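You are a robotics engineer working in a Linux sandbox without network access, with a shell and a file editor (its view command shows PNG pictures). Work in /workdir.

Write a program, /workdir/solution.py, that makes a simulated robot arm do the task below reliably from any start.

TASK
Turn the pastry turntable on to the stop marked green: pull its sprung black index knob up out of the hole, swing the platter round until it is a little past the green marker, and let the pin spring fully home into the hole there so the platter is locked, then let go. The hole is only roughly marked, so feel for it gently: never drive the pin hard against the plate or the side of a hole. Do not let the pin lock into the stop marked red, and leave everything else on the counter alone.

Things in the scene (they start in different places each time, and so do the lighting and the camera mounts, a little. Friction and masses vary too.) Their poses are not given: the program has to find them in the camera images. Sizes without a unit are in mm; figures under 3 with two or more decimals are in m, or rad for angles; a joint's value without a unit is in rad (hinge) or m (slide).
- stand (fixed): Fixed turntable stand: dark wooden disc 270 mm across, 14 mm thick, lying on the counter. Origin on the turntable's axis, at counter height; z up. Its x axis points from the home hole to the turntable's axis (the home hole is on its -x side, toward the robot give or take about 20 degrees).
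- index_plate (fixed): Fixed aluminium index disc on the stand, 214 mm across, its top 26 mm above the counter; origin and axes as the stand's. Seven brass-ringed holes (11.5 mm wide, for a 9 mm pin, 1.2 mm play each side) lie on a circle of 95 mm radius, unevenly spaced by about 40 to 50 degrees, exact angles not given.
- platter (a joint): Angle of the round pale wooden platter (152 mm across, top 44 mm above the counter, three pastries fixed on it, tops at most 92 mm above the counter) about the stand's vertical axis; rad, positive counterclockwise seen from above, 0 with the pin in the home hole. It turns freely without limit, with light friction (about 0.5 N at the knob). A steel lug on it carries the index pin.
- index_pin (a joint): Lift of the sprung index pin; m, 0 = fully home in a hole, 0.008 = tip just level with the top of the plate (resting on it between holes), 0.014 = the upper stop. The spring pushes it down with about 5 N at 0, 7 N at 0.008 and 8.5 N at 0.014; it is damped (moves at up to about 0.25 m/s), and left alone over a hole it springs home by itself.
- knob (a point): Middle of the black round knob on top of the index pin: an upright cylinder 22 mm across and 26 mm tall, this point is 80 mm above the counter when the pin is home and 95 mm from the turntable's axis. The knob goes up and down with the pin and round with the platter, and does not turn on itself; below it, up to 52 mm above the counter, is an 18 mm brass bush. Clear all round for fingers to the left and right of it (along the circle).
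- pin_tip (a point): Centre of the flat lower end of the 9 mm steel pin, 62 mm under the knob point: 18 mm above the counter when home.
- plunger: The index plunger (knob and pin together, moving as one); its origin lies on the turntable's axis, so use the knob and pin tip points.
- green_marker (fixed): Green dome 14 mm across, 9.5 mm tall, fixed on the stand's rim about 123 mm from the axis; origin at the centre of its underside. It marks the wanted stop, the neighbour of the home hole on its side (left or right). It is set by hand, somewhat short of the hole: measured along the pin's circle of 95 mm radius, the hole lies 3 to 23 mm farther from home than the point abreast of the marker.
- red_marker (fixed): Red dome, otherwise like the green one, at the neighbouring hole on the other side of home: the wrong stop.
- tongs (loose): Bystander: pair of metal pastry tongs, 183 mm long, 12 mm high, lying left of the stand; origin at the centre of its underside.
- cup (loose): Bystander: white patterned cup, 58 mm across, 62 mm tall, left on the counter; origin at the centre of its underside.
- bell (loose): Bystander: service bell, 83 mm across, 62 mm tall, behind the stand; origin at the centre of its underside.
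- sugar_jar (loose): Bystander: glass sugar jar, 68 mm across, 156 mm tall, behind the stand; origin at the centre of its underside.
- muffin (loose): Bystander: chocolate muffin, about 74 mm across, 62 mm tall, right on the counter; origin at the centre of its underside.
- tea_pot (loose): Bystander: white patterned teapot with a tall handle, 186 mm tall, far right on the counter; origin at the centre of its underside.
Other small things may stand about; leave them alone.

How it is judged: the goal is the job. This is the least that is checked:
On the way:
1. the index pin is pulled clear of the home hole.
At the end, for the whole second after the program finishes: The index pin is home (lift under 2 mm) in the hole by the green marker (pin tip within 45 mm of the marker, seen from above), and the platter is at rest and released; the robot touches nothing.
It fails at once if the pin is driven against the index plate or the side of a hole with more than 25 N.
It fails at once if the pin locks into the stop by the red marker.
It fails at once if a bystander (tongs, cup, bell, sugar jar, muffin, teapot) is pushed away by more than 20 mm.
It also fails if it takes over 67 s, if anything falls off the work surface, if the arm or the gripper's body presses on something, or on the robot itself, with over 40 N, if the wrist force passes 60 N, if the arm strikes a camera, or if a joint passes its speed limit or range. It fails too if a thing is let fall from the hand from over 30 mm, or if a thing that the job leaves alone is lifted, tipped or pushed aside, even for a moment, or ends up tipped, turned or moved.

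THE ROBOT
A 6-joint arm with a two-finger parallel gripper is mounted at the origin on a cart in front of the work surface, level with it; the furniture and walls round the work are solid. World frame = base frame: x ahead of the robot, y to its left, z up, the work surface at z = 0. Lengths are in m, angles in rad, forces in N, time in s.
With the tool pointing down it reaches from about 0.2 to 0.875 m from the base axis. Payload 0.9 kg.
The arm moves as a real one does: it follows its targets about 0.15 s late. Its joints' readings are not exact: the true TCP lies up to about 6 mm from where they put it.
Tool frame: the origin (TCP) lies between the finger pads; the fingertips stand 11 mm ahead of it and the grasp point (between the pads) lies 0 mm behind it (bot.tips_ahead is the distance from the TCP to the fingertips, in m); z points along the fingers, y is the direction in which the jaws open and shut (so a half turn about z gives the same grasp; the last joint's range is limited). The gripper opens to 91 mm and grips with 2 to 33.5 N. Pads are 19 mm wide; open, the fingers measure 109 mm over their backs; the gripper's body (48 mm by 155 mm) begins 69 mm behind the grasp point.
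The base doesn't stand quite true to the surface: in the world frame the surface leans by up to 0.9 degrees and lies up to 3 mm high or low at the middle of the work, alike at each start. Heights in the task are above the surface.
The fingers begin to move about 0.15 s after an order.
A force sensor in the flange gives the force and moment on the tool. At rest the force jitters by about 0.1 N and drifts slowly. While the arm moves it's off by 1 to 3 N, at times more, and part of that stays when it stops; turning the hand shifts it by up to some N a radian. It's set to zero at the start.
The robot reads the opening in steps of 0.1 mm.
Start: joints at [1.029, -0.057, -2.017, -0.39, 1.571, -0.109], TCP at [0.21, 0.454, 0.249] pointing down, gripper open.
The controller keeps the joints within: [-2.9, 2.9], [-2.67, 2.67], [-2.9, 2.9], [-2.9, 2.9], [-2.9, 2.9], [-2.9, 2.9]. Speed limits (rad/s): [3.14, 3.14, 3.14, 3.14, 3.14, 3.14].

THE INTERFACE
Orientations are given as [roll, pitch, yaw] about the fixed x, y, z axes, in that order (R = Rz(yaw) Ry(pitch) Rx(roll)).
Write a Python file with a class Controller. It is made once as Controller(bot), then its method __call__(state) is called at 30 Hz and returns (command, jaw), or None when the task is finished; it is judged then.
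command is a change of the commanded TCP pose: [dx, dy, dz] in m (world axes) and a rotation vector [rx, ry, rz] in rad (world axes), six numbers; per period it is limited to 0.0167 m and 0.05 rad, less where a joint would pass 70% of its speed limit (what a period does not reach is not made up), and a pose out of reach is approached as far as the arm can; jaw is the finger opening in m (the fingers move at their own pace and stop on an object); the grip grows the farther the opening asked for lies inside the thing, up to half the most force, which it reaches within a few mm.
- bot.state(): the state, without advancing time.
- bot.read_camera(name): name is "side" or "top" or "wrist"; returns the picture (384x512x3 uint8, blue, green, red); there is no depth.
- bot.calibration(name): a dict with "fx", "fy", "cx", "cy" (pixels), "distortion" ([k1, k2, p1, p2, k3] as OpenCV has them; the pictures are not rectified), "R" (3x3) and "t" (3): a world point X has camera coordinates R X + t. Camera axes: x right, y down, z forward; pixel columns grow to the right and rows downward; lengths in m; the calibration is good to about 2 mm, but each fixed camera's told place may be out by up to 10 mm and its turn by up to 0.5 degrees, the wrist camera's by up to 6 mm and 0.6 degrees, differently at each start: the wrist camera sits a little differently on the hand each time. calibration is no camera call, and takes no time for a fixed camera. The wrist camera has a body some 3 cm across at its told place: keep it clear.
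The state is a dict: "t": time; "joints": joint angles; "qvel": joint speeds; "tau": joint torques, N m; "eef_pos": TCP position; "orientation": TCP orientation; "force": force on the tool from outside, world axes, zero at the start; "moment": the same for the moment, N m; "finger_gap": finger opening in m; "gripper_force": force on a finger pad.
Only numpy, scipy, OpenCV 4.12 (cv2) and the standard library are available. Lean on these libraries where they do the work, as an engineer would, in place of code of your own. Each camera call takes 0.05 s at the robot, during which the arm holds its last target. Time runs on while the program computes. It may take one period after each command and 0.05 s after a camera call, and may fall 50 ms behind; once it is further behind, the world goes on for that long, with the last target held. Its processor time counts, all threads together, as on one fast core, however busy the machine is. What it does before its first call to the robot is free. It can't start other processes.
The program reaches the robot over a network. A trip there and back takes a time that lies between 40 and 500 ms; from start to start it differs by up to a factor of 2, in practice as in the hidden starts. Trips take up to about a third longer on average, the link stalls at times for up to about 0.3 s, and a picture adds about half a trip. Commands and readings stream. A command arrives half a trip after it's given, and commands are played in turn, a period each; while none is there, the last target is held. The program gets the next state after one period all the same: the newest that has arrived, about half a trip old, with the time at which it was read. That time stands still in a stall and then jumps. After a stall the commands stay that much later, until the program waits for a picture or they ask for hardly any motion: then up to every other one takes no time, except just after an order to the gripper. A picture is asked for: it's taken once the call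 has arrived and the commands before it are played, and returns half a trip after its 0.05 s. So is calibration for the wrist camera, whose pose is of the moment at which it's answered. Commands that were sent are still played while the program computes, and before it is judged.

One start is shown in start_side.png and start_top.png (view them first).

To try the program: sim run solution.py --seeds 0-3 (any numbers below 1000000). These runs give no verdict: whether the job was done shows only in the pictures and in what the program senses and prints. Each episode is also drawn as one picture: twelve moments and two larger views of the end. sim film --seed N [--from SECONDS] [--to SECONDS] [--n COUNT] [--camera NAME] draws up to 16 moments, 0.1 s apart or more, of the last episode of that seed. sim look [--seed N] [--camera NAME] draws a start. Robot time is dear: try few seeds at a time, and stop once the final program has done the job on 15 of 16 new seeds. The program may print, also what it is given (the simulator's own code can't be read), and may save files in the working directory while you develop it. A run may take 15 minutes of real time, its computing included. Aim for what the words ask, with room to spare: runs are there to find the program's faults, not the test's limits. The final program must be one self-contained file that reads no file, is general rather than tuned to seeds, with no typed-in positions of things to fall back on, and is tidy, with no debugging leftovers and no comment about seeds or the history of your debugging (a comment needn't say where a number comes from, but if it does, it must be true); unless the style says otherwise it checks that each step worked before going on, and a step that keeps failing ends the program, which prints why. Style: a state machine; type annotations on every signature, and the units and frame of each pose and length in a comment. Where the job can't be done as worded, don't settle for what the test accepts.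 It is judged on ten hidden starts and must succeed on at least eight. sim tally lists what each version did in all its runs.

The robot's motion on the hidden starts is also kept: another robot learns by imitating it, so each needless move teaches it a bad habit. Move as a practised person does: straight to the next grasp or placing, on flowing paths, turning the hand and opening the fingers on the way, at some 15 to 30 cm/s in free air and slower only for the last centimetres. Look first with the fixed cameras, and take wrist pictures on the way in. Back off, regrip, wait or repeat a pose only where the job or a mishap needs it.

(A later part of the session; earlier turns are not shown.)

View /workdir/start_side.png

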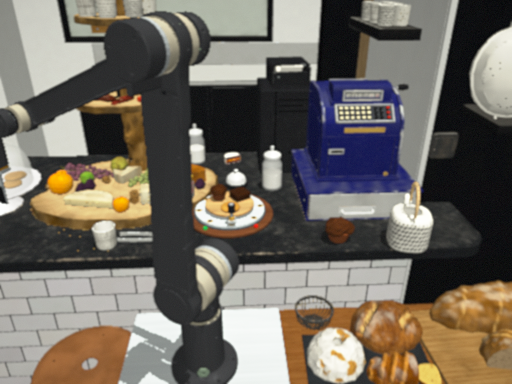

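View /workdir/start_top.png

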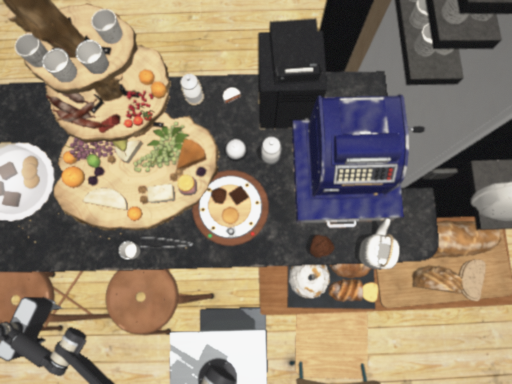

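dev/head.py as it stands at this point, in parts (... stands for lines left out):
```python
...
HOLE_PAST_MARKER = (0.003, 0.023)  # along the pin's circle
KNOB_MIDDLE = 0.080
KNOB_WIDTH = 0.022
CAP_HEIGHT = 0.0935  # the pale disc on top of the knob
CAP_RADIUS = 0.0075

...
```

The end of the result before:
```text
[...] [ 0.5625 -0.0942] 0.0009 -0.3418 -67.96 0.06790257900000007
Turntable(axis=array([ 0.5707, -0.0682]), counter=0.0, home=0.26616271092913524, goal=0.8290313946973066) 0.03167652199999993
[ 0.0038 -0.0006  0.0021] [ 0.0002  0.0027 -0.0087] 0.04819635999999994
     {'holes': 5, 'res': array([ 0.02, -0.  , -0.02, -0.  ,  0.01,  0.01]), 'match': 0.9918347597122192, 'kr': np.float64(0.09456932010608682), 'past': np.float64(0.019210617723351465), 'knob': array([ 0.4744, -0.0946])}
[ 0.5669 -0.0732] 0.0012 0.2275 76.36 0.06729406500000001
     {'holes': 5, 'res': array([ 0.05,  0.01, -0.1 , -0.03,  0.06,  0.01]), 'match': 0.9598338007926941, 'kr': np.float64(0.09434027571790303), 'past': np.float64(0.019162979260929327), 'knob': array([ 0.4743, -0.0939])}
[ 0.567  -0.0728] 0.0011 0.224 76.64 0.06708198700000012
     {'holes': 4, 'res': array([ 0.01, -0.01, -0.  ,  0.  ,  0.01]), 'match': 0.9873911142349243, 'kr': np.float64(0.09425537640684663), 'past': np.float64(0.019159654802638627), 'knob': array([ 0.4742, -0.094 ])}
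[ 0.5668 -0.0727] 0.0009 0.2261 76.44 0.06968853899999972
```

```bash
cd /workdir; sed -i 's/CAP_HEIGHT = 0.0935/CAP_HEIGHT = 0.093/' dev/head.py; cat dev/head.py > dev/exp.py; cat >> dev/exp.py <<'E'
import pickle,time
def DBG(**k): print(k)
class Controller:
    def __init__(s,bot):
        s.bot=bot; s.log=[]; s.g=s.run(); s.jaw=.05; s.tag=''; s.q=np.zeros(3)
    def step(s,p,R):
        c=np.r_[p-s.p,(R*s.R.inv()).as_rotvec()]; s.p,s.R=p,R; return c,s.jaw
    def hold(s,T):
        for i in range(int(T*30)): yield np.zeros(6),s.jaw
    def move(s,p,R,T):
        p0,R0=s.p.copy(),s.R; rv=(R*R0.inv()).as_rotvec(); n=int(T*30)
        for i in range(1,n+1):
            u=i/n;u=u**3*(10-15*u+6*u*u)
            yield s.step(p0+(p-p0)*u,Rotation.from_rotvec(rv*u)*R0)
    def pose(s,q):
        T=s.T;b=T.home+T.sense*q[0]/.095
        return np.r_[T.axis+(.095+q[1])*outward(b),T.counter+.078+q[2]],Rotation.from_euler('xyz',[np.pi,0,b])
    def go(s,q,T,tag,smooth=False):
        q=np.array(q)/1e3;q0=s.q.copy();n=int(T*30);s.tag=tag
        for i in range(1,n+1):
            u=i/n
            if smooth:u=u**3*(10-15*u+6*u*u)
            s.q=q0+(q-q0)*u
            if np.linalg.norm(s.st['force']-s.f0)>17 and tag not in('back',): print('guard',tag); break
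            yield s.step(*s.pose(s.q))
        yield from s.hold(.4)
    def run(s):
        b=s.bot; r=survey(b.read_camera('top'),Camera.from_calibration(b.calibration('top')))
        im=b.read_camera('wrist');k=b.calibration('wrist');st=b.state()
        s.p=st['eef_pos'].copy(); s.R=R=Rotation.from_euler('xyz',st['orientation'])
        m=calibrate_on_pads(im,Camera.from_calibration(k).moved(R.inv(),-R.inv().apply(st['eef_pos'])),st['finger_gap'])
        yield from s.move(np.r_[r.axis+.095*outward(r.home),.135],Rotation.from_euler('xyz',[np.pi,0,r.home]),2.8)
        yield from s.hold(.3)
        im=b.read_camera('wrist');st=b.state();s.p=st['eef_pos'].copy(); s.R=Rotation.from_euler('xyz',st['orientation'])
        s.T=T=measure(im,m.moved(s.R,s.p),r);A=abs(T.goal-T.home)*95;print(T,A)
        yield from s.move(*s.pose(s.q),.9); s.tag='settle'; yield from s.hold(.5); s.f0=s.st['force']
        s.tag='close';s.jaw=.018; yield from s.hold(1.2)
        yield from s.go([3,0,0],1,'t+');yield from s.go([0,0,0],.5,'back');yield from s.go([-3,0,0],1,'t-');yield from s.go([0,0,0],.5,'back')
        yield from s.go([0,0,17],2,'lift');yield from s.go([0,0,13],.5,'back')
        yield from s.go([A-5,0,13],1.5,'swing',True)
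        yield from s.go([A-5,0,6.5],1.3,'down')
        yield from s.go([A+3,0,6.5],2,'slide')
        yield from s.go([A,0,6.5],.6,'back')
        yield from s.go([A,0,0],1,'home')
        s.tag='open';s.jaw=.04;yield from s.hold(.8)
        im2=b.read_camera('wrist')
        pickle.dump((s.log,T.__dict__,s.f0,im2),open('/workdir/dev/e_%d.pkl'%(time.time()*1000),'wb'))
    def __call__(s,st):
        s.st=st
        if s.tag: s.log.append((s.tag,s.q.copy(),st))
        return next(s.g,None)
E
cat > dev/show.py <<'E'
import pickle,glob,sys,numpy as np
np.set_printoptions(precision=1,suppress=True,floatmode='fixed',linewidth=200)
for f in sorted(glob.glob('dev/e_*.pkl'))[-int(sys.argv[1]):]:
    L,T,f0,im=pickle.load(open(f,'rb')); sg=np.sign(T['goal']-T['home']); print(f,abs(T['goal']-T['home'])*95)
    for tag,q,st in L[::int(sys.argv[2])]:
        o=st['eef_pos'][:2]-T['axis']; b=np.arctan2(-o[1],-o[0]); r=o/np.linalg.norm(o); t=sg*np.array([-r[1],r[0]]); F=st['force']-f0
        print('%-6s %5.2f'%(tag,st['t']),q*1e3,np.array([sg*(b-T['home'])*95,np.linalg.norm(o)*1e3-95,(st['eef_pos'][2]-T['counter']-.078)*1e3]),'F',np.array([F[:2]@t,F[:2]@r,F[2]]),'%.1f %.1f'%(st['finger_gap']*1e3,st['gripper_force']))
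E
sim run dev/exp.py --seeds 0-1; python dev/show.py 2 3
```

```text
seed 0: ran (25.14 s)
  peaks (forces smoothed over 0.04 s; joint_speed as a share of its limit): {'wrist_N': 22.11, 'joint_speed': 0.38}
  printed:
    {'holes': 5, 'res': array([ 0.02,  0.04, -0.03, -0.09,  0.06,  0.01]), 'match': 0.989446759223938, 'kr': np.float64(0.09450248352028927), 'past': np.float64(0.00580246581185101), 'knob': array([ 0.47287885, -0.06204449])}
    Turntable(axis=array([ 0.56245805, -0.09367621]), counter=np.float64(0.001235674696124267), home=-0.3394467871045839, goal=-1.0559162611299364) 68.06460003240849
seed 1: ran (25.1 s)
  peaks (forces smoothed over 0.04 s; joint_speed as a share of its limit): {'wrist_N': 21.59, 'joint_speed': 0.38}
  printed:
    {'holes': 4, 'res': array([-0.  ,  0.  ,  0.  , -0.  ,  0.01]), 'match': 0.9085801839828491, 'kr': np.float64(0.09352321595630907), 'past': np.float64(0.021633541507321608), 'knob': array([ 0.47307009, -0.05200761])}
    Turntable(axis=array([ 0.56597749, -0.03217796]), counter=np.float64(0.0011865092875845164), home=0.21027940586139982, goal=1.013119652948202) 76.26982347324622
seed 0 drawn, picture: /workdir/pics/film_11_0.png
seed 1 drawn, picture: /workdir/pics/film_11_1.png
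2 run
dev/e_1799217100318.pkl 68.06460003240849
settle  4.79 [0.0 0.0 0.0] [ 0.7 -0.4  7.1] F [ 0.8  0.2 -0.9] 50.0 0.0
settle  4.89 [0.0 0.0 0.0] [-0.7 -0.3  2.4] F [ 1.3 -0.3 -0.6] 50.0 0.0
settle  4.98 [0.0 0.0 0.0] [-2.1 -0.4  0.9] F [ 0.9 -0.3 -0.5] 50.0 0.0
settle  5.08 [0.0 0.0 0.0] [-1.3 -0.4  0.4] F [ 0.9 -0.3 -0.3] 50.0 0.0
settle  5.19 [0.0 0.0 0.0] [-0.6 -0.3  0.2] F [ 0.2 -0.0  0.0] 50.0 0.0
close   5.28 [0.0 0.0 0.0] [-0.6 -0.3  0.2] F [ 0.4 -0.0 -0.0] 50.0 0.0
close   5.38 [0.0 0.0 0.0] [-0.9 -0.3  0.1] F [ 1.1 -0.2  0.1] 50.0 0.0
close   5.48 [0.0 0.0 0.0] [-1.0 -0.2  0.1] F [ 0.8 -0.2 -0.1] 50.0 0.0
close   5.59 [0.0 0.0 0.0] [-0.9 -0.2  0.0] F [ 0.7  0.2 -0.3] 44.9 0.0
close   5.69 [0.0 0.0 0.0] [-0.8 -0.2  0.0] F [ 0.6 -0.2 -0.2] 31.5 0.0
close   5.79 [0.0 0.0 0.0] [-0.5 -0.1 -0.0] F [ 0.6 -0.6 -0.3] 21.6 16.8
close   5.89 [0.0 0.0 0.0] [-0.5 -0.1 -0.0] F [ 0.8 -0.2 -0.6] 21.6 16.8
close   5.99 [0.0 0.0 0.0] [-0.5 -0.1  0.0] F [ 1.2 -0.4 -0.9] 21.6 16.8
close   6.08 [0.0 0.0 0.0] [-0.5 -0.1 -0.0] F [ 1.0 -0.5 -0.8] 21.6 16.7
close   6.18 [0.0 0.0 0.0] [-0.5 -0.1  0.0] F [ 0.8 -0.4 -0.6] 21.6 16.7
close   6.29 [0.0 0.0 0.0] [-0.5 -0.1  0.0] F [ 0.6 -0.5 -0.7] 21.6 16.7
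close   6.38 [0.0 0.0 0.0] [-0.5 -0.1  0.0] F [ 1.1 -0.6 -0.9] 21.6 16.7
t+      6.48 [0.1 0.0 0.0] [-0.5 -0.1  0.0] F [ 0.9 -0.4 -0.7] 21.6 16.8
t+      6.58 [0.4 0.0 0.0] [-0.5 -0.1  0.0] F [ 1.0 -0.6 -0.5] 21.6 16.7
t+      6.68 [0.7 0.0 0.0] [-0.5 -0.1 -0.0] F [ 0.8 -0.6 -0.4] 21.6 16.7
t+      6.79 [1.0 0.0 0.0] [-0.5 -0.1 -0.0] F [ 0.8 -0.5 -0.3] 21.6 16.8
t+      6.89 [1.3 0.0 0.0] [-0.3 -0.1 -0.0] F [ 0.9 -1.3  0.2] 21.6 16.8
t+      6.98 [1.6 0.0 0.0] [-0.1 -0.1 -0.0] F [ 1.1 -1.5 -0.2] 21.6 16.8
t+      7.09 [1.9 0.0 0.0] [ 0.3 -0.1 -0.0] F [ 1.1 -1.9 -0.5] 21.6 16.8
t+      7.18 [2.2 0.0 0.0] [ 0.5 -0.1 -0.0] F [ 1.3 -1.8 -0.1] 21.6 16.8
t+      7.28 [2.5 0.0 0.0] [ 0.9 -0.1 -0.0] F [ 1.3 -2.4 -0.3] 21.6 16.8
t+      7.38 [2.8 0.0 0.0] [ 1.1 -0.1 -0.0] F [-0.3 -2.0  0.1] 21.6 16.8
t+      7.48 [3.0 0.0 0.0] [ 1.1 -0.1 -0.0] F [-0.8 -1.8  0.3] 21.6 16.8
t+      7.58 [3.0 0.0 0.0] [ 1.2 -0.1 -0.1] F [-1.3 -1.3  0.8] 21.6 16.8
t+      7.68 [3.0 0.0 0.0] [ 1.3 -0.1 -0.1] F [-2.4 -0.6  1.5] 21.6 16.8
t+      7.78 [3.0 0.0 0.0] [ 1.3 -0.1 -0.1] F [-2.6 -0.6  1.2] 21.6 16.8
back    7.88 [2.8 0.0 0.0] [ 1.3 -0.3 -0.1] F [-3.2 -1.4  0.8] 21.6 16.8
back    7.98 [2.2 0.0 0.0] [ 1.3 -0.3 -0.1] F [-3.6 -1.4  1.0] 21.6 16.8
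back    8.08 [1.6 0.0 0.0] [ 1.3 -0.2 -0.1] F [-3.9 -1.4  1.2] 21.6 16.8
back    8.18 [1.0 0.0 0.0] [ 1.3 -0.2 -0.1] F [-4.3 -1.2  1.4] 21.6 16.8
back    8.28 [0.4 0.0 0.0] [ 1.3 -0.3 -0.1] F [-4.2 -0.3  1.8] 21.6 16.8
back    8.38 [0.0 0.0 0.0] [ 1.2 -0.3 -0.1] F [-4.2  0.9  2.5] 21.6 16.7
back    8.48 [0.0 0.0 0.0] [ 1.2 -0.2 -0.1] F [-3.5  4.4  6.6] 21.6 16.8
back    8.58 [0.0 0.0 0.0] [ 1.1 -0.2 -0.1] F [-2.3  4.3  5.8] 21.6 16.8
back    8.69 [0.0 0.0 0.0] [ 1.1 -0.3 -0.1] F [-1.7 -1.5  0.9] 21.6 16.8
t-      8.78 [-0.1  0.0  0.0] [ 1.1 -0.3 -0.1] F [-0.9 -1.5  0.6] 21.6 16.8
t-      8.88 [-0.4  0.0  0.0] [ 1.1 -0.3 -0.1] F [-0.4 -0.7  0.8] 21.6 16.8
t-      8.98 [-0.7  0.0  0.0] [ 1.1 -0.3 -0.1] F [ 0.2 -0.6  1.3] 21.6 16.8
t-      9.09 [-1.0  0.0  0.0] [ 0.9 -0.3 -0.1] F [ 1.2 -1.7 -0.2] 21.6 16.8
t-      9.19 [-1.3  0.0  0.0] [ 0.6 -0.3 -0.1] F [ 1.0 -3.1 -0.8] 21.6 16.8
t-      9.28 [-1.6  0.0  0.0] [ 0.1 -0.3 -0.1] F [ 1.8 -3.7 -1.2] 21.6 16.8
t-      9.38 [-1.9  0.0  0.0] [-0.2 -0.3 -0.0] F [ 2.5 -4.9 -2.7] 21.6 16.8
t-      9.45 [-2.2  0.0  0.0] [-0.4 -0.3 -0.0] F [ 2.2 -5.1 -3.0] 21.6 16.8
t-      9.59 [-2.5  0.0  0.0] [-0.8 -0.3 -0.0] F [ 2.2 -5.7 -3.3] 21.6 16.8
t-      9.68 [-2.8  0.0  0.0] [-1.1 -0.3 -0.0] F [ 1.8 -5.7 -3.4] 21.6 16.8
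t-      9.78 [-3.0  0.0  0.0] [-1.3 -0.3 -0.0] F [ 1.7 -5.6 -3.5] 21.6 16.8
t-      9.89 [-3.0  0.0  0.0] [-1.5 -0.2 -0.0] F [ 1.7 -5.5 -3.2] 21.6 16.8
t-      9.98 [-3.0  0.0  0.0] [-1.6 -0.3 -0.0] F [ 2.2 -5.9 -3.2] 21.6 16.8
t-     10.07 [-3.0  0.0  0.0] [-1.6 -0.2 -0.0] F [ 2.3 -5.6 -3.0] 21.6 16.8
back   10.18 [-2.8  0.0  0.0] [-1.6 -0.3 -0.0] F [ 2.6 -6.0 -3.3] 21.6 16.8
back   10.28 [-2.2  0.0  0.0] [-1.6 -0.2 -0.0] F [ 2.9 -6.1 -3.2] 21.6 16.8
back   10.39 [-1.6  0.0  0.0] [-1.6 -0.2 -0.0] F [ 2.7 -6.0 -3.6] 21.6 16.8
back   10.48 [-1.0  0.0  0.0] [-1.6 -0.2 -0.0] F [ 2.8 -6.2 -3.1] 21.6 16.8
back   10.57 [-0.4  0.0  0.0] [-1.5 -0.2 -0.0] F [ 2.1 -6.3 -3.6] 21.6 16.8
back   10.69 [0.0 0.0 0.0] [-1.1 -0.2  0.0] F [ 2.6 -8.8 -5.3] 21.6 16.8
back   10.79 [0.0 0.0 0.0] [-0.6 -0.2  0.1] F [ 2.0 -8.7 -5.7] 21.6 16.8
back   10.89 [0.0 0.0 0.0] [-0.1 -0.2  0.2] F [ 2.5 -9.1 -5.4] 21.6 16.8
back   10.97 [0.0 0.0 0.0] [ 0.1 -0.2  0.2] F [ 2.4 -9.2 -6.0] 21.6 16.8
lift   11.09 [0.0 0.0 0.3] [ 0.2 -0.2  0.2] F [ 2.8 -9.0 -6.1] 21.6 16.8
lift   11.18 [0.0 0.0 1.1] [ 0.2 -0.2  0.2] F [ 2.6 -9.1 -6.4] 21.6 16.8
lift   11.29 [0.0 0.0 2.0] [ 0.2 -0.2  0.2] F [ 2.4 -8.7 -6.5] 21.6 16.8
lift   11.38 [0.0 0.0 2.8] [ 0.2 -0.2  0.3] F [ 2.2 -9.0 -6.6] 21.6 16.8
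lift   11.48 [0.0 0.0 3.7] [ 0.2 -0.2  0.9] F [ 2.6 -9.2 -7.2] 21.6 16.8
lift   11.57 [0.0 0.0 4.5] [ 0.2 -0.2  1.6] F [ 2.8 -9.5 -6.8] 21.6 16.8
lift   11.68 [0.0 0.0 5.4] [ 0.2 -0.2  2.5] F [ 2.7 -9.9 -6.6] 21.6 16.8
lift   11.79 [0.0 0.0 6.2] [ 0.2 -0.2  3.4] F [  2.8 -10.4  -7.7] 21.6 16.8
lift   11.88 [0.0 0.0 7.1] [ 0.2 -0.2  4.1] F [  2.5 -10.4  -7.8] 21.6 16.8
lift   11.98 [0.0 0.0 7.9] [ 0.2 -0.2  4.9] F [  2.9 -10.9  -7.8] 21.6 16.8
lift   12.08 [0.0 0.0 8.8] [ 0.2 -0.2  5.7] F [  2.8 -10.7  -8.0] 21.6 16.8
lift   12.18 [0.0 0.0 9.6] [ 0.2 -0.2  6.5] F [  3.0 -10.8  -8.4] 21.6 16.8
lift   12.29 [ 0.0  0.0 10.5] [ 0.2 -0.2  7.4] F [  3.1 -10.4  -8.5] 21.6 16.8
lift   12.39 [ 0.0  0.0 11.3] [ 0.2 -0.2  8.3] F [  3.1 -10.5  -8.4] 21.6 16.8
lift   12.48 [ 0.0  0.0 12.2] [-0.5 -0.0  8.8] F [  2.9 -10.4  -7.9] 21.6 16.7
lift   12.58 [ 0.0  0.0 13.0] [-1.0 -0.0  9.5] F [  3.1 -11.1  -8.8] 21.6 16.8
lift   12.68 [ 0.0  0.0 13.9] [-1.0 -0.0 10.3] F [  2.6 -11.0  -9.2] 21.6 16.8
lift   12.78 [ 0.0  0.0 14.7] [-1.0 -0.0 11.1] F [  3.2 -11.2  -9.0] 21.6 16.8
lift   12.88 [ 0.0  0.0 15.6] [-1.0 -0.0 11.9] F [  2.9 -11.4  -9.2] 21.6 16.8
lift   12.98 [ 0.0  0.0 16.4] [-1.0 -0.0 12.8] F [  2.4 -11.8  -9.3] 21.6 16.8
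lift   13.08 [ 0.0  0.0 17.0] [-1.0 -0.0 13.6] F [  3.0 -12.3  -9.3] 21.6 16.8
lift   13.18 [ 0.0  0.0 17.0] [-1.5  0.1 14.2] F [  2.4 -11.7 -11.0] 21.6 16.8
lift   13.28 [ 0.0  0.0 17.0] [-2.4  0.3 14.3] F [  0.3 -14.3 -14.6] 21.6 16.8
lift   13.39 [ 0.0  0.0 17.0] [-2.5  0.3 14.3] F [  0.8 -16.3 -15.6] 21.6 16.7
back   13.48 [ 0.0  0.0 16.7] [-2.5  0.3 14.3] F [  0.9 -15.9 -15.9] 21.6 16.7
back   13.59 [ 0.0  0.0 15.9] [-2.5  0.3 14.3] F [  0.8 -16.0 -16.0] 21.6 16.7
back   13.68 [ 0.0  0.0 15.1] [-2.5  0.4 14.3] F [  1.0 -16.1 -15.9] 21.6 16.7
back   13.78 [ 0.0  0.0 14.3] [-2.5  0.3 14.3] F [  1.0 -15.1 -15.8] 21.6 16.7
back   13.89 [ 0.0  0.0 13.5] [-2.5  0.3 14.3] F [  0.8 -11.0 -12.6] 21.6 16.7
back   13.99 [ 0.0  0.0 13.0] [-2.5  0.3 14.1] F [ 0.5 -8.1 -8.8] 21.6 16.7
back   14.08 [ 0.0  0.0 13.0] [-2.5  0.2 13.6] F [ 0.8 -8.0 -8.8] 21.6 16.7
back   14.18 [ 0.0  0.0 13.0] [-2.5  0.2 12.9] F [ 0.7 -8.3 -8.8] 21.6 16.7
back   14.28 [ 0.0  0.0 13.0] [-2.5  0.3 12.7] F [ 0.6 -8.1 -8.9] 21.6 16.7
swing  14.38 [ 0.0  0.0 13.0] [-2.5  0.3 12.6] F [ 0.5 -8.0 -9.1] 21.6 16.7
swing  14.48 [ 0.4  0.0 13.0] [-2.5  0.2 12.5] F [ 0.6 -8.0 -9.0] 21.6 16.7
swing  14.58 [ 1.9  0.0 13.0] [-2.5  0.2 12.5] F [ 0.8 -8.1 -9.2] 21.6 16.7
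swing  14.68 [ 4.8  0.0 13.0] [-2.5  0.2 12.5] F [ 0.8 -8.2 -9.1] 21.6 16.7
swing  14.78 [ 9.4  0.0 13.0] [-2.0  0.3 12.4] F [ 0.9 -9.3 -8.7] 21.6 16.7
swing  14.89 [15.4  0.0 13.0] [ 0.0  0.3 12.3] F [  0.2 -10.0  -9.1] 21.6 16.7
swing  14.98 [22.5  0.0 13.0] [ 3.1  0.3 12.2] F [ 0.4 -8.4 -9.5] 21.6 16.7
swing  15.08 [30.2  0.0 13.0] [ 7.9  0.3 12.0] F [ 0.8 -7.9 -8.8] 21.6 16.8
swing  15.19 [38.0  0.0 13.0] [14.5  0.2 11.7] F [ 0.8 -9.0 -8.0] 21.6 16.8
swing  15.29 [45.4  0.0 13.0] [21.2  0.4 11.2] F [-1.4 -6.6 -8.8] 21.6 16.8
swing  15.38 [51.8  0.0 13.0] [27.5  0.4 10.6] F [-2.9 -7.0 -8.4] 21.6 16.8
swing  15.49 [56.9  0.0 13.0] [35.5  0.4 10.2] F [-2.8 -6.1 -7.8] 21.6 16.8
swing  15.58 [60.4  0.0 13.0] [41.8  0.4 10.0] F [-2.9 -6.8 -8.5] 21.6 16.8
swing  15.68 [62.3  0.0 13.0] [47.3  0.5  9.5] F [-3.6 -6.0 -8.3] 21.6 16.8
swing  15.79 [63.0  0.0 13.0] [51.9  0.6  9.1] F [-3.4 -5.3 -8.7] 21.6 16.8
swing  15.88 [63.1  0.0 13.0] [54.6  0.6  9.0] F [-3.8 -5.3 -8.4] 21.6 16.8
swing  15.99 [63.1  0.0 13.0] [57.0  0.5  9.3] F [-5.9 -4.1 -8.3] 21.6 16.8
swing  16.07 [63.1  0.0 13.0] [58.3  0.5  9.7] F [-6.7 -4.0 -8.3] 21.6 16.8
swing  16.18 [63.1  0.0 13.0] [59.1  0.5 10.1] F [-8.5 -3.3 -8.6] 21.6 16.8
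down   16.27 [63.1  0.0 12.8] [60.3  0.7 10.7] F [-8.0 -2.9 -8.3] 21.6 16.8
down   16.38 [63.1  0.0 12.3] [61.4  0.8 11.3] F [-7.8 -2.3 -8.6] 21.6 16.8
down   16.48 [63.1  0.0 11.8] [61.6  0.8 11.5] F [-8.1 -2.4 -9.0] 21.6 16.8
down   16.58 [63.1  0.0 11.3] [62.4  0.9 11.7] F [-7.0 -1.4 -9.0] 21.6 16.7
down   16.68 [63.1  0.0 10.8] [62.6  1.0 11.6] F [-7.7 -0.9 -8.8] 21.6 16.7
down   16.78 [63.1  0.0 10.3] [62.8  0.9 11.3] F [-8.2  0.0 -9.0] 21.6 16.7
down   16.88 [63.1  0.0  9.8] [63.0  0.9 11.0] F [-8.9 -0.3 -8.2] 21.6 16.7
down   16.98 [63.1  0.0  9.3] [63.7  1.1 11.0] F [-7.5 -1.1 -8.4] 21.6 16.7
down   17.08 [63.1  0.0  8.8] [63.9  1.1 10.6] F [-7.9 -0.6 -7.7] 21.6 16.7
down   17.18 [63.1  0.0  8.3] [64.0  1.1 10.2] F [-8.5  0.1 -8.2] 21.6 16.7
down   17.28 [63.1  0.0  7.8] [64.6  1.2 10.0] F [-6.6  0.4 -8.3] 21.6 16.8
down   17.39 [63.1  0.0  7.3] [64.7  1.2  9.5] F [-7.0  1.0 -8.0] 21.6 16.8
down   17.48 [63.1  0.0  6.8] [64.7  1.1  9.1] F [-7.5  1.7 -8.5] 21.6 16.8
down   17.59 [63.1  0.0  6.5] [64.7  1.1  8.5] F [-7.4  2.2 -8.5] 21.6 16.8
down   17.68 [63.1  0.0  6.5] [64.7  1.1  8.1] F [-8.2  2.9 -7.5] 21.6 16.8
down   17.79 [63.1  0.0  6.5] [64.8  1.1  7.9] F [-9.4  4.5 -4.7] 21.6 16.8
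down   17.88 [63.1  0.0  6.5] [64.9  1.1  7.9] F [-9.8  5.2 -3.9] 21.6 16.8
slide  17.99 [63.2  0.0  6.5] [64.9  1.1  7.9] F [-9.6  5.2 -3.5] 21.6 16.8
slide  18.09 [63.6  0.0  6.5] [64.9  1.1  7.9] F [-9.9  5.2 -3.4] 21.6 16.8
slide  18.18 [64.0  0.0  6.5] [64.9  1.1  7.9] F [-9.8  5.0 -3.5] 21.6 16.8
slide  18.28 [64.4  0.0  6.5] [64.9  1.1  7.8] F [-9.5  5.0 -2.6] 21.6 16.8
slide  18.38 [64.8  0.0  6.5] [65.0  1.1  7.7] F [-9.3  5.0 -1.2] 21.6 16.8
slide  18.48 [65.2  0.0  6.5] [65.0  1.1  7.7] F [-10.3   4.3  -0.6] 21.6 16.8
slide  18.59 [65.6  0.0  6.5] [65.4  1.1  7.6] F [-9.2  4.5 -0.9] 21.6 16.8
slide  18.69 [66.0  0.0  6.5] [65.7  1.1  7.5] F [-9.2  4.4 -2.1] 21.6 16.8
slide  18.77 [66.4  0.0  6.5] [66.1  1.1  7.4] F [-8.6  3.9 -3.2] 21.6 16.8
slide  18.89 [66.8  0.0  6.5] [66.7  1.2  7.0] F [-4.3  0.8 -7.9] 21.6 16.8
slide  18.98 [67.2  0.0  6.5] [67.0  1.2  6.8] F [-5.3  1.0 -7.9] 21.6 16.8
slide  19.09 [67.6  0.0  6.5] [67.4  1.2  6.7] F [-5.6  1.0 -7.7] 21.6 16.8
slide  19.18 [68.0  0.0  6.5] [67.8  1.2  6.7] F [-5.9  1.8 -7.3] 21.6 16.8
slide  19.28 [68.4  0.0  6.5] [68.2  1.2  6.7] F [-5.8  2.1 -7.7] 21.6 16.8
slide  19.38 [68.8  0.0  6.5] [68.6  1.2  6.7] F [-6.3  1.9 -8.2] 21.6 16.8
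slide  19.48 [69.2  0.0  6.5] [69.0  1.2  6.7] F [-5.8  1.9 -7.9] 21.6 16.8
slide  19.59 [69.6  0.0  6.5] [69.4  1.2  6.7] F [-5.2  2.0 -7.5] 21.6 16.8
slide  19.68 [70.0  0.0  6.5] [69.7  1.2  6.7] F [-6.2  2.0 -6.8] 21.6 16.8
slide  19.78 [70.4  0.0  6.5] [69.9  1.2  6.6] F [-7.0  1.9 -5.9] 21.6 16.8
slide  19.88 [70.8  0.0  6.5] [70.0  1.2  6.5] F [-8.6  2.4 -5.5] 21.6 16.8
slide  19.98 [71.1  0.0  6.5] [70.2  1.2  6.4] F [-9.8  2.5 -4.4] 21.6 16.8
slide  20.09 [71.1  0.0  6.5] [70.3  1.2  6.4] F [-10.5   3.1  -3.6] 21.6 16.8
slide  20.19 [71.1  0.0  6.5] [70.4  1.0  6.3] F [-11.4   3.0  -3.0] 21.6 16.7
slide  20.28 [71.1  0.0  6.5] [70.4  1.0  6.3] F [-12.1   3.0  -3.0] 21.6 16.8
back   20.39 [70.9  0.0  6.5] [70.4  1.0  6.3] F [-11.9   2.9  -2.8] 21.6 16.8
back   20.49 [70.4  0.0  6.5] [70.4  1.0  6.3] F [-12.0   3.1  -3.2] 21.6 16.8
back   20.58 [69.9  0.0  6.5] [70.4  1.0  6.3] F [-11.8   3.2  -3.0] 21.6 16.7
back   20.68 [69.4  0.0  6.5] [70.4  1.0  6.3] F [-11.8   2.8  -3.0] 21.6 16.8
back   20.79 [68.9  0.0  6.5] [70.4  1.0  6.3] F [-12.3   3.1  -2.8] 21.6 16.7
back   20.89 [68.4  0.0  6.5] [70.4  1.0  6.3] F [-13.0   3.5  -2.6] 21.6 16.8
back   20.98 [68.1  0.0  6.5] [70.2  1.0  6.1] F [-11.1   2.9  -4.2] 21.6 16.8
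back   21.09 [68.1  0.0  6.5] [69.8  1.0  5.9] F [-8.7  1.9 -6.1] 21.6 16.8
back   21.18 [68.1  0.0  6.5] [69.8  0.9  5.9] F [-6.8  1.2 -7.4] 21.6 16.7
back   21.28 [68.1  0.0  6.5] [69.7  0.9  6.0] F [-5.7  1.4 -7.9] 21.6 16.7
home   21.38 [68.1  0.0  6.3] [69.7  0.8  6.4] F [-5.1  1.7 -7.7] 21.6 16.8
home   21.49 [68.1  0.0  5.6] [69.6  0.8  6.7] F [-4.5  2.4 -7.7] 21.6 16.8
home   21.58 [68.1  0.0  5.0] [69.6  0.8  6.8] F [-4.4  2.3 -8.0] 21.6 16.8
home   21.68 [68.1  0.0  4.3] [69.6  0.8  6.8] F [-4.3  2.4 -8.1] 21.6 16.8
home   21.78 [68.1  0.0  3.7] [69.6  0.8  6.8] F [-4.3  2.5 -7.6] 21.6 16.8
home   21.89 [68.1  0.0  3.0] [69.6  0.8  6.6] F [-5.2  2.7 -7.4] 21.6 16.8
home   21.98 [68.1  0.0  2.4] [69.6  0.8  6.1] F [-5.5  3.1 -6.7] 21.6 16.8
home   22.08 [68.1  0.0  1.7] [69.6  0.8  5.5] F [-5.5  2.9 -6.2] 21.6 16.8
home   22.18 [68.1  0.0  1.1] [69.6  0.8  4.9] F [-5.6  3.0 -6.6] 21.6 16.8
home   22.28 [68.1  0.0  0.4] [69.6  0.8  4.3] F [-5.8  3.2 -6.2] 21.6 16.8
home   22.38 [68.1  0.0  0.0] [69.6  0.8  3.7] F [-5.7  3.4 -5.8] 21.6 16.8
home   22.48 [68.1  0.0  0.0] [69.6  0.8  3.1] F [-6.2  3.2 -5.3] 21.6 16.8
home   22.59 [68.1  0.0  0.0] [69.6  0.8  2.5] F [-6.1  3.2 -5.1] 21.6 16.8
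home   22.69 [68.1  0.0  0.0] [69.6  0.8  2.3] F [-6.3  3.2 -5.5] 21.6 16.8
open   22.77 [68.1  0.0  0.0] [69.6  0.8  2.2] F [-6.2  3.0 -5.8] 21.6 16.8
open   22.89 [68.1  0.0  0.0] [69.6  0.8  2.2] F [-5.9  3.3 -5.3] 21.6 16.8
open   22.98 [68.1  0.0  0.0] [69.6  0.8  2.2] F [-6.1  3.2 -5.5] 21.6 16.8
open   23.08 [68.1  0.0  0.0] [70.2 -3.2  4.5] F [-4.6 -3.5  1.5] 24.8 0.0
open   23.18 [68.1  0.0  0.0] [69.5 -6.1  5.2] F [-4.9 -2.8 -0.9] 35.8 0.0
open   23.29 [68.1  0.0  0.0] [69.9 -4.8  4.7] F [-4.4 -3.0 -0.1] 39.7 0.0
open   23.38 [68.1  0.0  0.0] [68.8 -4.2  3.3] F [-4.9 -3.5 -0.3] 39.9 0.0
open   23.49 [68.1  0.0  0.0] [67.8 -3.4  1.9] F [-4.2 -2.9  0.1] 40.0 0.0
dev/e_1799217100663.pkl 76.26982347324622
settle  4.75 [0.0 0.0 0.0] [-1.1  1.1  7.3] F [-0.2 -0.6 -0.1] 50.0 0.0
settle  4.85 [0.0 0.0 0.0] [0.5 0.7 2.6] F [ 0.4 -0.5 -0.1] 50.0 0.0
settle  4.95 [0.0 0.0 0.0] [0.7 0.2 0.8] F [ 0.7  0.2 -0.6] 50.0 0.0
settle  5.04 [0.0 0.0 0.0] [0.7 0.1 0.4] F [ 0.2  0.2 -0.1] 50.0 0.0
settle  5.15 [0.0 0.0 0.0] [0.7 0.0 0.3] F [0.2 0.0 0.1] 50.0 0.0
close   5.25 [0.0 0.0 0.0] [0.6 0.0 0.2] F [ 0.0  0.2 -0.3] 50.0 0.0
close   5.35 [0.0 0.0 0.0] [0.6 0.1 0.1] F [ 0.1 -0.0 -0.2] 50.0 0.0
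close   5.44 [0.0 0.0 0.0] [0.5 0.1 0.1] F [ 0.2 -0.1  0.3] 50.0 0.0
close   5.55 [0.0 0.0 0.0] [0.4 0.0 0.0] F [0.1 0.0 0.0] 44.9 0.0
close   5.65 [0.0 0.0 0.0] [0.3 0.0 0.0] F [-0.0  0.3 -0.3] 31.5 0.0
close   5.74 [0.0 0.0 0.0] [ 0.1 -0.0 -0.0] F [-0.5  0.4  0.6] 21.6 16.8
close   5.85 [0.0 0.0 0.0] [ 0.1 -0.0  0.0] F [0.1 0.1 0.3] 21.6 16.7
close   5.95 [0.0 0.0 0.0] [ 0.1 -0.0  0.0] F [0.0 0.2 0.1] 21.6 16.7
close   6.05 [0.0 0.0 0.0] [ 0.1 -0.0  0.0] F [-0.1  0.1  0.2] 21.6 16.7
close   6.15 [0.0 0.0 0.0] [ 0.1 -0.0  0.0] F [0.1 0.3 0.3] 21.6 16.7
close   6.24 [0.0 0.0 0.0] [ 0.1 -0.0  0.0] F [0.3 0.2 0.3] 21.6 16.7
close   6.34 [0.0 0.0 0.0] [ 0.1 -0.0  0.0] F [-0.1  0.3  0.3] 21.6 16.7
t+      6.44 [0.1 0.0 0.0] [ 0.1 -0.0 -0.0] F [0.1 0.2 0.2] 21.6 16.7
t+      6.54 [0.4 0.0 0.0] [ 0.1 -0.0 -0.0] F [0.1 0.4 0.3] 21.6 16.7
t+      6.64 [0.7 0.0 0.0] [ 0.1 -0.0  0.0] F [0.1 0.4 0.4] 21.6 16.7
t+      6.74 [1.0 0.0 0.0] [ 0.1 -0.0 -0.0] F [0.2 0.4 1.0] 21.6 16.7
t+      6.85 [1.3 0.0 0.0] [ 0.3 -0.0 -0.0] F [ 0.2 -0.2  0.8] 21.6 16.7
t+      6.94 [1.6 0.0 0.0] [ 0.5  0.0 -0.0] F [ 0.3 -1.4  0.7] 21.6 16.7
t+      7.04 [1.9 0.0 0.0] [ 0.7 -0.0 -0.1] F [-0.1 -0.7  1.5] 21.6 16.8
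t+      7.15 [2.2 0.0 0.0] [ 0.7 -0.0 -0.1] F [-0.8  0.9  2.8] 21.6 16.8
t+      7.25 [2.5 0.0 0.0] [ 0.8 -0.0 -0.1] F [-1.1  2.4  3.6] 21.6 16.8
t+      7.35 [2.8 0.0 0.0] [ 0.7 -0.2 -0.1] F [-0.6  2.8  3.8] 21.6 16.7
t+      7.45 [3.0 0.0 0.0] [ 0.8 -0.2 -0.1] F [-1.9  3.9  5.3] 21.6 16.8
t+      7.55 [3.0 0.0 0.0] [ 0.8 -0.2 -0.1] F [-2.8  4.5  5.9] 21.6 16.8
t+      7.65 [3.0 0.0 0.0] [ 0.8 -0.3 -0.1] F [-2.6  2.9  5.0] 21.6 16.8
t+      7.74 [3.0 0.0 0.0] [ 0.8 -0.3 -0.2] F [-2.8  3.3  6.0] 21.6 16.8
back    7.85 [2.8 0.0 0.0] [ 0.8 -0.3 -0.1] F [-3.0  3.5  5.9] 21.6 16.8
back    7.95 [2.2 0.0 0.0] [ 0.8 -0.3 -0.1] F [-2.8  3.4  5.7] 21.6 16.8
back    8.05 [1.6 0.0 0.0] [ 0.8 -0.3 -0.1] F [-3.2  3.5  5.8] 21.6 16.8
back    8.15 [1.0 0.0 0.0] [ 0.8 -0.3 -0.1] F [-3.1  3.5  6.2] 21.6 16.8
back    8.25 [0.4 0.0 0.0] [ 0.7 -0.3 -0.1] F [-2.7  4.5  5.9] 21.6 16.8
back    8.35 [0.0 0.0 0.0] [ 0.7 -0.4 -0.1] F [-1.9  4.7  5.8] 21.6 16.7
back    8.44 [0.0 0.0 0.0] [ 0.6 -0.5 -0.1] F [-0.4 -0.2  0.8] 21.6 16.8
back    8.55 [0.0 0.0 0.0] [ 0.4 -0.5 -0.1] F [-1.1  1.5  2.8] 21.6 16.8
back    8.64 [0.0 0.0 0.0] [ 0.2 -0.5 -0.1] F [-1.1  2.5  3.3] 21.6 16.7
t-      8.75 [-0.1  0.0  0.0] [ 0.1 -0.5 -0.1] F [-1.1  1.8  3.2] 21.6 16.7
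t-      8.83 [-0.4  0.0  0.0] [ 0.0 -0.5 -0.1] F [-1.1  1.2  2.6] 21.6 16.7
t-      8.95 [-0.7  0.0  0.0] [-0.1 -0.5 -0.1] F [-0.9 -0.0  1.1] 21.6 16.7
t-      9.04 [-1.0  0.0  0.0] [-0.4 -0.5 -0.1] F [-0.6 -1.0  0.0] 21.6 16.7
t-      9.14 [-1.3  0.0  0.0] [-0.7 -0.5 -0.1] F [-0.4 -2.0 -0.2] 21.6 16.7
t-      9.25 [-1.6  0.0  0.0] [-1.0 -0.4 -0.1] F [-0.6 -3.2 -1.1] 21.6 16.7
t-      9.34 [-1.9  0.0  0.0] [-1.3 -0.4 -0.0] F [-0.6 -3.2 -1.8] 21.6 16.7
t-      9.45 [-2.2  0.0  0.0] [-1.6 -0.4 -0.0] F [-0.4 -4.2 -2.5] 21.6 16.7
t-      9.55 [-2.5  0.0  0.0] [-1.9 -0.4 -0.0] F [-0.3 -5.5 -3.5] 21.6 16.7
t-      9.65 [-2.8  0.0  0.0] [-1.9 -0.4 -0.0] F [ 0.6 -5.8 -3.9] 21.6 16.7
t-      9.74 [-3.0  0.0  0.0] [-2.0 -0.4  0.0] F [ 0.9 -6.1 -3.7] 21.6 16.7
t-      9.84 [-3.0  0.0  0.0] [-1.9 -0.2  0.0] F [ 1.1 -4.7 -3.8] 21.6 16.7
t-      9.95 [-3.0  0.0  0.0] [-1.9 -0.2  0.0] F [ 1.5 -4.7 -4.6] 21.6 16.7
t-     10.05 [-3.0  0.0  0.0] [-1.9 -0.2  0.0] F [ 1.4 -5.0 -4.3] 21.6 16.7
back   10.14 [-2.8  0.0  0.0] [-1.9 -0.2  0.0] F [ 1.8 -5.0 -4.5] 21.6 16.7
back   10.25 [-2.2  0.0  0.0] [-1.9 -0.2  0.0] F [ 1.8 -5.0 -4.6] 21.6 16.7
back   10.35 [-1.6  0.0  0.0] [-1.9 -0.2  0.0] F [ 1.8 -4.9 -4.4] 21.6 16.7
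back   10.45 [-1.0  0.0  0.0] [-1.9 -0.2  0.0] F [ 1.4 -5.5 -4.4] 21.6 16.7
back   10.55 [-0.4  0.0  0.0] [-1.8 -0.2  0.0] F [ 0.8 -6.3 -4.9] 21.6 16.7
back   10.65 [0.0 0.0 0.0] [-1.6 -0.2  0.0] F [ 1.1 -8.0 -6.2] 21.6 16.7
back   10.75 [0.0 0.0 0.0] [-1.1 -0.2  0.1] F [ 1.4 -8.7 -6.5] 21.6 16.7
back   10.85 [0.0 0.0 0.0] [-0.7 -0.2  0.2] F [ 1.1 -8.6 -6.1] 21.6 16.7
back   10.94 [0.0 0.0 0.0] [-0.5 -0.2  0.3] F [ 1.3 -8.8 -6.1] 21.6 16.7
lift   11.05 [0.0 0.0 0.3] [-0.4 -0.2  0.3] F [ 1.2 -8.9 -6.4] 21.6 16.7
lift   11.15 [0.0 0.0 1.1] [-0.4 -0.2  0.3] F [ 1.3 -8.9 -6.7] 21.6 16.7
lift   11.25 [0.0 0.0 2.0] [-0.4 -0.2  0.3] F [ 1.3 -8.7 -6.4] 21.6 16.7
lift   11.35 [0.0 0.0 2.8] [-0.4 -0.2  0.4] F [ 1.4 -9.4 -6.9] 21.6 16.7
lift   11.45 [0.0 0.0 3.7] [-0.4 -0.2  1.0] F [ 1.8 -9.3 -6.9] 21.6 16.7
lift   11.54 [0.0 0.0 4.5] [-0.4 -0.2  1.7] F [ 1.7 -9.0 -7.0] 21.6 16.7
lift   11.65 [0.0 0.0 5.4] [-0.4 -0.2  2.5] F [ 2.0 -9.3 -7.5] 21.6 16.7
lift   11.75 [0.0 0.0 6.2] [-0.4 -0.2  3.4] F [ 1.6 -9.6 -7.8] 21.6 16.7
lift   11.85 [0.0 0.0 7.1] [-0.4 -0.2  4.2] F [ 2.3 -9.1 -7.5] 21.6 16.7
lift   11.95 [0.0 0.0 7.9] [-0.9 -0.0  4.7] F [ 1.0 -9.5 -7.9] 21.6 16.7
lift   12.05 [0.0 0.0 8.8] [-0.9 -0.0  5.5] F [ 1.2 -9.8 -8.0] 21.6 16.8
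lift   12.15 [0.0 0.0 9.6] [-0.9 -0.0  6.3] F [  0.9 -10.0  -8.5] 21.6 16.8
lift   12.24 [ 0.0  0.0 10.5] [-0.9 -0.0  7.1] F [  0.7 -10.0  -8.1] 21.6 16.8
lift   12.35 [ 0.0  0.0 11.3] [-0.9 -0.0  8.0] F [  1.2 -10.3  -8.6] 21.6 16.8
lift   12.44 [ 0.0  0.0 12.2] [-0.9 -0.0  8.7] F [  1.2 -10.2  -8.2] 21.6 16.8
lift   12.55 [ 0.0  0.0 13.0] [-0.9 -0.0  9.6] F [  0.8 -10.6  -8.3] 21.6 16.8
lift   12.65 [ 0.0  0.0 13.9] [-1.0 -0.0 10.4] F [  0.2 -10.7  -8.4] 21.6 16.8
lift   12.74 [ 0.0  0.0 14.7] [-1.0 -0.0 11.2] F [  0.8 -10.4  -8.6] 21.6 16.8
lift   12.85 [ 0.0  0.0 15.6] [-1.0 -0.0 12.0] F [  0.5 -11.4  -9.4] 21.6 16.8
lift   12.94 [ 0.0  0.0 16.4] [-1.0 -0.0 12.8] F [  0.7 -11.5  -9.8] 21.6 16.8
lift   13.05 [ 0.0  0.0 17.0] [-1.0 -0.0 13.7] F [  1.0 -11.3  -9.7] 21.6 16.8
lift   13.14 [ 0.0  0.0 17.0] [-1.1  0.0 14.2] F [  1.2 -13.8 -12.8] 21.6 16.8
lift   13.25 [ 0.0  0.0 17.0] [-1.8  0.2 14.3] F [  0.3 -15.4 -14.8] 21.6 16.8
lift   13.35 [ 0.0  0.0 17.0] [-1.9  0.2 14.3] F [  0.4 -16.0 -15.3] 21.6 16.8
back   13.45 [ 0.0  0.0 16.7] [-2.0  0.2 14.3] F [  0.9 -15.9 -15.5] 21.6 16.8
back   13.54 [ 0.0  0.0 15.9] [-2.0  0.2 14.3] F [  0.5 -16.0 -15.4] 21.6 16.8
back   13.65 [ 0.0  0.0 15.1] [-2.0  0.2 14.3] F [  0.5 -16.1 -15.4] 21.6 16.8
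back   13.75 [ 0.0  0.0 14.3] [-2.0  0.1 14.3] F [  0.2 -14.8 -15.3] 21.6 16.8
back   13.84 [ 0.0  0.0 13.5] [-1.9  0.1 14.3] F [ -0.6 -11.3 -12.9] 21.6 16.8
back   13.93 [ 0.0  0.0 13.0] [-1.7  0.1 14.1] F [ -0.8  -8.7 -10.0] 21.6 16.8
back   14.05 [ 0.0  0.0 13.0] [-1.7  0.1 13.5] F [-0.6 -8.7 -9.3] 21.6 16.7
back   14.15 [ 0.0  0.0 13.0] [-1.7  0.1 12.9] F [-0.6 -8.8 -9.4] 21.6 16.7
back   14.25 [ 0.0  0.0 13.0] [-1.7  0.1 12.6] F [-0.8 -8.7 -9.0] 21.6 16.7
swing  14.34 [ 0.0  0.0 13.0] [-1.6  0.1 12.6] F [-0.9 -8.4 -9.2] 21.6 16.7
swing  14.43 [ 0.4  0.0 13.0] [-1.7  0.1 12.5] F [-0.7 -8.5 -9.6] 21.6 16.7
swing  14.55 [ 2.1  0.0 13.0] [-1.7  0.1 12.5] F [-0.8 -8.4 -9.4] 21.6 16.7
swing  14.64 [ 5.4  0.0 13.0] [-1.7  0.1 12.5] F [-1.0 -8.5 -9.1] 21.6 16.7
swing  14.75 [10.6  0.0 13.0] [-0.8  0.1 12.4] F [  0.4 -10.6  -9.7] 21.6 16.7
swing  14.85 [17.4  0.0 13.0] [ 1.6  0.1 12.3] F [-0.2 -9.9 -8.6] 21.6 16.7
swing  14.95 [25.4  0.0 13.0] [ 5.6  0.1 12.1] F [ 1.1 -9.2 -9.7] 21.6 16.7
swing  15.04 [34.2  0.0 13.0] [10.7  0.0 11.9] F [ 1.0 -9.3 -9.3] 21.6 16.8
swing  15.15 [43.0  0.0 13.0] [17.5  0.1 11.2] F [ 1.0 -8.3 -9.4] 21.6 16.8
swing  15.24 [51.3  0.0 13.0] [24.6  0.1 10.8] F [ 1.3 -8.6 -9.4] 21.6 16.8
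swing  15.34 [58.6  0.0 13.0] [33.0  0.0 10.4] F [ 2.7 -7.8 -9.5] 21.6 16.8
swing  15.45 [64.3  0.0 13.0] [42.0 -0.0 10.1] F [ 2.9 -6.8 -8.6] 21.6 16.8
swing  15.53 [68.3  0.0 13.0] [47.9  0.1  9.5] F [ 1.1 -7.3 -8.7] 21.6 16.8
swing  15.65 [70.4  0.0 13.0] [55.2 -0.0  9.1] F [ 2.6 -6.7 -9.0] 21.6 16.8
swing  15.75 [71.2  0.0 13.0] [59.7 -0.0  9.0] F [ 2.5 -7.2 -9.3] 21.6 16.8
swing  15.84 [71.3  0.0 13.0] [62.5 -0.1  8.9] F [ 3.8 -6.1 -8.9] 21.6 16.8
swing  15.95 [71.3  0.0 13.0] [65.3 -0.1  9.3] F [ 3.1 -6.0 -8.6] 21.6 16.8
swing  16.04 [71.3  0.0 13.0] [66.9 -0.1  9.9] F [ 1.5 -5.5 -9.0] 21.6 16.8
swing  16.14 [71.3  0.0 13.0] [67.9 -0.0 10.3] F [ 2.4 -5.6 -9.8] 21.6 16.8
down   16.25 [71.3  0.0 12.8] [69.0  0.1 11.1] F [ 1.4 -5.7 -9.8] 21.6 16.8
down   16.35 [71.3  0.0 12.3] [69.8  0.1 11.7] F [ 1.1 -5.9 -9.4] 21.6 16.7
down   16.45 [71.3  0.0 11.8] [70.2  0.2 11.9] F [  2.4  -6.3 -10.0] 21.6 16.7
down   16.55 [71.3  0.0 11.3] [70.8  0.3 12.1] F [ 0.7 -5.8 -9.5] 21.6 16.7
down   16.65 [71.3  0.0 10.8] [71.0  0.2 11.8] F [ 0.7 -5.7 -9.0] 21.6 16.7
down   16.74 [71.3  0.0 10.3] [71.6  0.4 11.8] F [ 1.9 -5.7 -8.6] 21.6 16.7
down   16.85 [71.3  0.0  9.8] [71.8  0.3 11.3] F [ 1.4 -5.3 -8.9] 21.6 16.7
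down   16.95 [71.3  0.0  9.3] [71.9  0.3 10.9] F [ 1.0 -4.4 -8.6] 21.6 16.7
down   17.04 [71.3  0.0  8.8] [72.0  0.3 10.6] F [ 1.0 -4.0 -8.7] 21.6 16.7
down   17.15 [71.3  0.0  8.3] [72.2  0.3 10.2] F [ 0.7 -4.5 -8.4] 21.6 16.7
down   17.24 [71.3  0.0  7.8] [72.2  0.3  9.7] F [ 0.9 -4.5 -8.6] 21.6 16.7
down   17.35 [71.3  0.0  7.3] [72.2  0.3  9.2] F [ 1.5 -4.4 -8.8] 21.6 16.7
down   17.45 [71.3  0.0  6.8] [72.2  0.3  8.7] F [ 1.6 -4.7 -7.8] 21.6 16.7
down   17.55 [71.3  0.0  6.5] [72.1  0.3  8.2] F [ 2.0 -4.5 -8.1] 21.6 16.7
down   17.65 [71.3  0.0  6.5] [72.2  0.3  7.9] F [ 0.6 -3.6 -5.5] 21.6 16.7
down   17.75 [71.3  0.0  6.5] [72.2  0.3  7.8] F [ 0.2 -3.5 -3.7] 21.6 16.8
down   17.85 [71.3  0.0  6.5] [72.3  0.3  7.7] F [-0.3 -3.6 -2.8] 21.6 16.8
slide  17.95 [71.4  0.0  6.5] [72.3  0.3  7.6] F [-0.6 -3.2 -2.1] 21.6 16.8
slide  18.05 [71.8  0.0  6.5] [72.3  0.3  7.5] F [-0.6 -3.0 -1.4] 21.6 16.8
slide  18.15 [72.2  0.0  6.5] [72.3  0.3  7.5] F [-0.6 -2.7 -0.5] 21.6 16.8
slide  18.25 [72.6  0.0  6.5] [72.3  0.3  7.3] F [ 0.1 -2.4  1.4] 21.6 16.7
slide  18.34 [73.0  0.0  6.5] [72.4  0.3  7.2] F [-0.5 -2.3  2.6] 21.6 16.7
slide  18.45 [73.4  0.0  6.5] [72.6  0.3  7.0] F [-2.3 -1.2  3.2] 21.6 16.7
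slide  18.55 [73.8  0.0  6.5] [72.8  0.3  6.8] F [-2.1 -1.3  2.9] 21.6 16.7
slide  18.65 [74.2  0.0  6.5] [73.1  0.4  5.4] F [  9.0  -5.3 -10.8] 21.6 16.7
slide  18.74 [74.6  0.0  6.5] [73.4  0.3  5.0] F [  8.3  -4.7 -10.2] 21.6 16.8
slide  18.85 [75.0  0.0  6.5] [73.5  0.3  5.2] F [ 7.0 -4.8 -9.1] 21.6 16.8
slide  18.95 [75.4  0.0  6.5] [73.8  0.3  5.4] F [ 5.6 -3.8 -8.2] 21.6 16.8
slide  19.05 [75.8  0.0  6.5] [74.2  0.3  5.7] F [ 4.7 -3.7 -8.1] 21.6 16.8
slide  19.15 [76.2  0.0  6.5] [74.7  0.3  6.1] F [ 4.5 -2.9 -8.1] 21.6 16.7
slide  19.25 [76.6  0.0  6.5] [75.2  0.3  6.2] F [ 4.6 -3.2 -7.2] 21.6 16.7
slide  19.34 [77.0  0.0  6.5] [75.6  0.3  6.2] F [ 4.2 -3.5 -8.1] 21.6 16.7
slide  19.45 [77.4  0.0  6.5] [76.1  0.3  6.2] F [ 4.5 -2.7 -7.7] 21.6 16.7
slide  19.55 [77.8  0.0  6.5] [76.5  0.3  6.2] F [ 3.3 -3.0 -7.6] 21.6 16.7
slide  19.64 [78.2  0.0  6.5] [76.7  0.3  6.1] F [ 1.8 -2.2 -6.4] 21.6 16.7
slide  19.73 [78.6  0.0  6.5] [76.9  0.3  6.0] F [ 0.0 -2.0 -5.6] 21.6 16.8
slide  19.84 [79.0  0.0  6.5] [77.0  0.2  6.0] F [-1.6 -1.4 -4.2] 21.6 16.8
slide  19.95 [79.3  0.0  6.5] [77.1  0.1  5.9] F [-3.6 -1.8 -2.7] 21.6 16.8
slide  20.05 [79.3  0.0  6.5] [77.2  0.1  5.8] F [-5.2 -1.2 -1.7] 21.6 16.8
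slide  20.15 [79.3  0.0  6.5] [77.3  0.1  5.8] F [-5.9 -1.0 -1.3] 21.6 16.8
slide  20.24 [79.3  0.0  6.5] [77.3  0.1  5.8] F [-5.9 -0.9 -1.2] 21.6 16.8
back   20.34 [79.1  0.0  6.5] [77.3  0.0  5.6] F [-5.4 -1.7 -1.9] 21.6 16.8
back   20.44 [78.6  0.0  6.5] [77.3  0.0  5.6] F [-5.3 -1.7 -1.9] 21.6 16.8
back   20.55 [78.1  0.0  6.5] [77.3  0.0  5.6] F [-5.3 -1.5 -2.2] 21.6 16.8
back   20.65 [77.6  0.0  6.5] [77.3  0.0  5.6] F [-5.4 -1.2 -2.0] 21.6 16.8
back   20.75 [77.1  0.0  6.5] [77.2  0.0  5.5] F [-5.3 -1.2 -2.5] 21.6 16.8
back   20.84 [76.6  0.0  6.5] [77.1  0.0  5.4] F [-4.0 -1.6 -3.7] 21.6 16.8
back   20.94 [76.3  0.0  6.5] [76.9  0.0  5.3] F [-2.7 -2.4 -5.0] 21.6 16.8
back   21.04 [76.3  0.0  6.5] [76.8  0.1  5.2] F [-1.4 -1.8 -5.2] 21.6 16.8
back   21.15 [76.3  0.0  6.5] [76.7  0.2  5.2] F [ 0.5 -2.3 -7.4] 21.6 16.8
back   21.25 [76.3  0.0  6.5] [76.6  0.2  5.4] F [ 1.8 -3.1 -8.4] 21.6 16.8
home   21.34 [76.3  0.0  6.3] [76.5  0.2  5.6] F [ 1.5 -3.3 -8.5] 21.6 16.8
home   21.45 [76.3  0.0  5.6] [76.5  0.2  6.0] F [ 1.7 -3.1 -8.0] 21.6 16.7
home   21.55 [76.3  0.0  5.0] [76.5  0.2  6.1] F [ 1.4 -3.5 -7.7] 21.6 16.7
home   21.65 [76.3  0.0  4.3] [76.5  0.2  6.1] F [ 1.3 -3.2 -7.7] 21.6 16.7
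home   21.75 [76.3  0.0  3.7] [76.6  0.3  6.2] F [ 1.8 -2.9 -8.0] 21.6 16.7
home   21.85 [76.3  0.0  3.0] [76.7  0.3  6.0] F [ 0.2 -2.5 -5.5] 21.6 16.7
home   21.95 [76.3  0.0  2.4] [76.7  0.3  5.3] F [-0.5 -2.0 -5.3] 21.6 16.8
home   22.04 [76.3  0.0  1.7] [76.7  0.3  4.5] F [-0.8 -2.1 -4.6] 21.6 16.7
home   22.15 [76.3  0.0  1.1] [76.7  0.3  3.8] F [-1.5 -1.9 -3.6] 21.6 16.7
home   22.25 [76.3  0.0  0.4] [76.7  0.3  3.2] F [-1.5 -1.9 -2.9] 21.6 16.7
home   22.35 [76.3  0.0  0.0] [76.7  0.3  2.6] F [-1.9 -1.5 -2.3] 21.6 16.7
home   22.45 [76.3  0.0  0.0] [76.7  0.3  2.0] F [-2.3 -1.5 -2.5] 21.6 16.7
home   22.55 [76.3  0.0  0.0] [76.7  0.3  1.5] F [-2.7 -1.5 -1.8] 21.6 16.7
home   22.64 [76.3  0.0  0.0] [76.7  0.3  1.3] F [-3.0 -1.4 -1.5] 21.6 16.7
open   22.75 [76.3  0.0  0.0] [76.7  0.3  1.2] F [-2.8 -1.7 -1.8] 21.6 16.7
open   22.85 [76.3  0.0  0.0] [76.7  0.3  1.2] F [-2.6 -1.5 -1.9] 21.6 16.7
open   22.95 [76.3  0.0  0.0] [76.7  0.3  1.2] F [-2.8 -1.9 -1.5] 21.6 16.7
open   23.05 [76.3  0.0  0.0] [78.6 -0.2  2.7] F [ 4.1 -3.6 -0.7] 26.6 0.0
open   23.14 [76.3  0.0  0.0] [79.7 -0.1  3.6] F [ 4.1 -3.3 -0.4] 37.1 0.0
open   23.25 [76.3  0.0  0.0] [79.5  0.5  3.3] F [ 4.5 -3.0 -0.4] 39.7 0.0
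open   23.35 [76.3  0.0  0.0] [79.2  0.9  2.7] F [ 4.2 -2.8 -0.2] 39.9 0.0
open   23.44 [76.3  0.0  0.0] [78.5  0.9  1.9] F [ 4.5 -3.3 -0.9] 40.0 0.0
```

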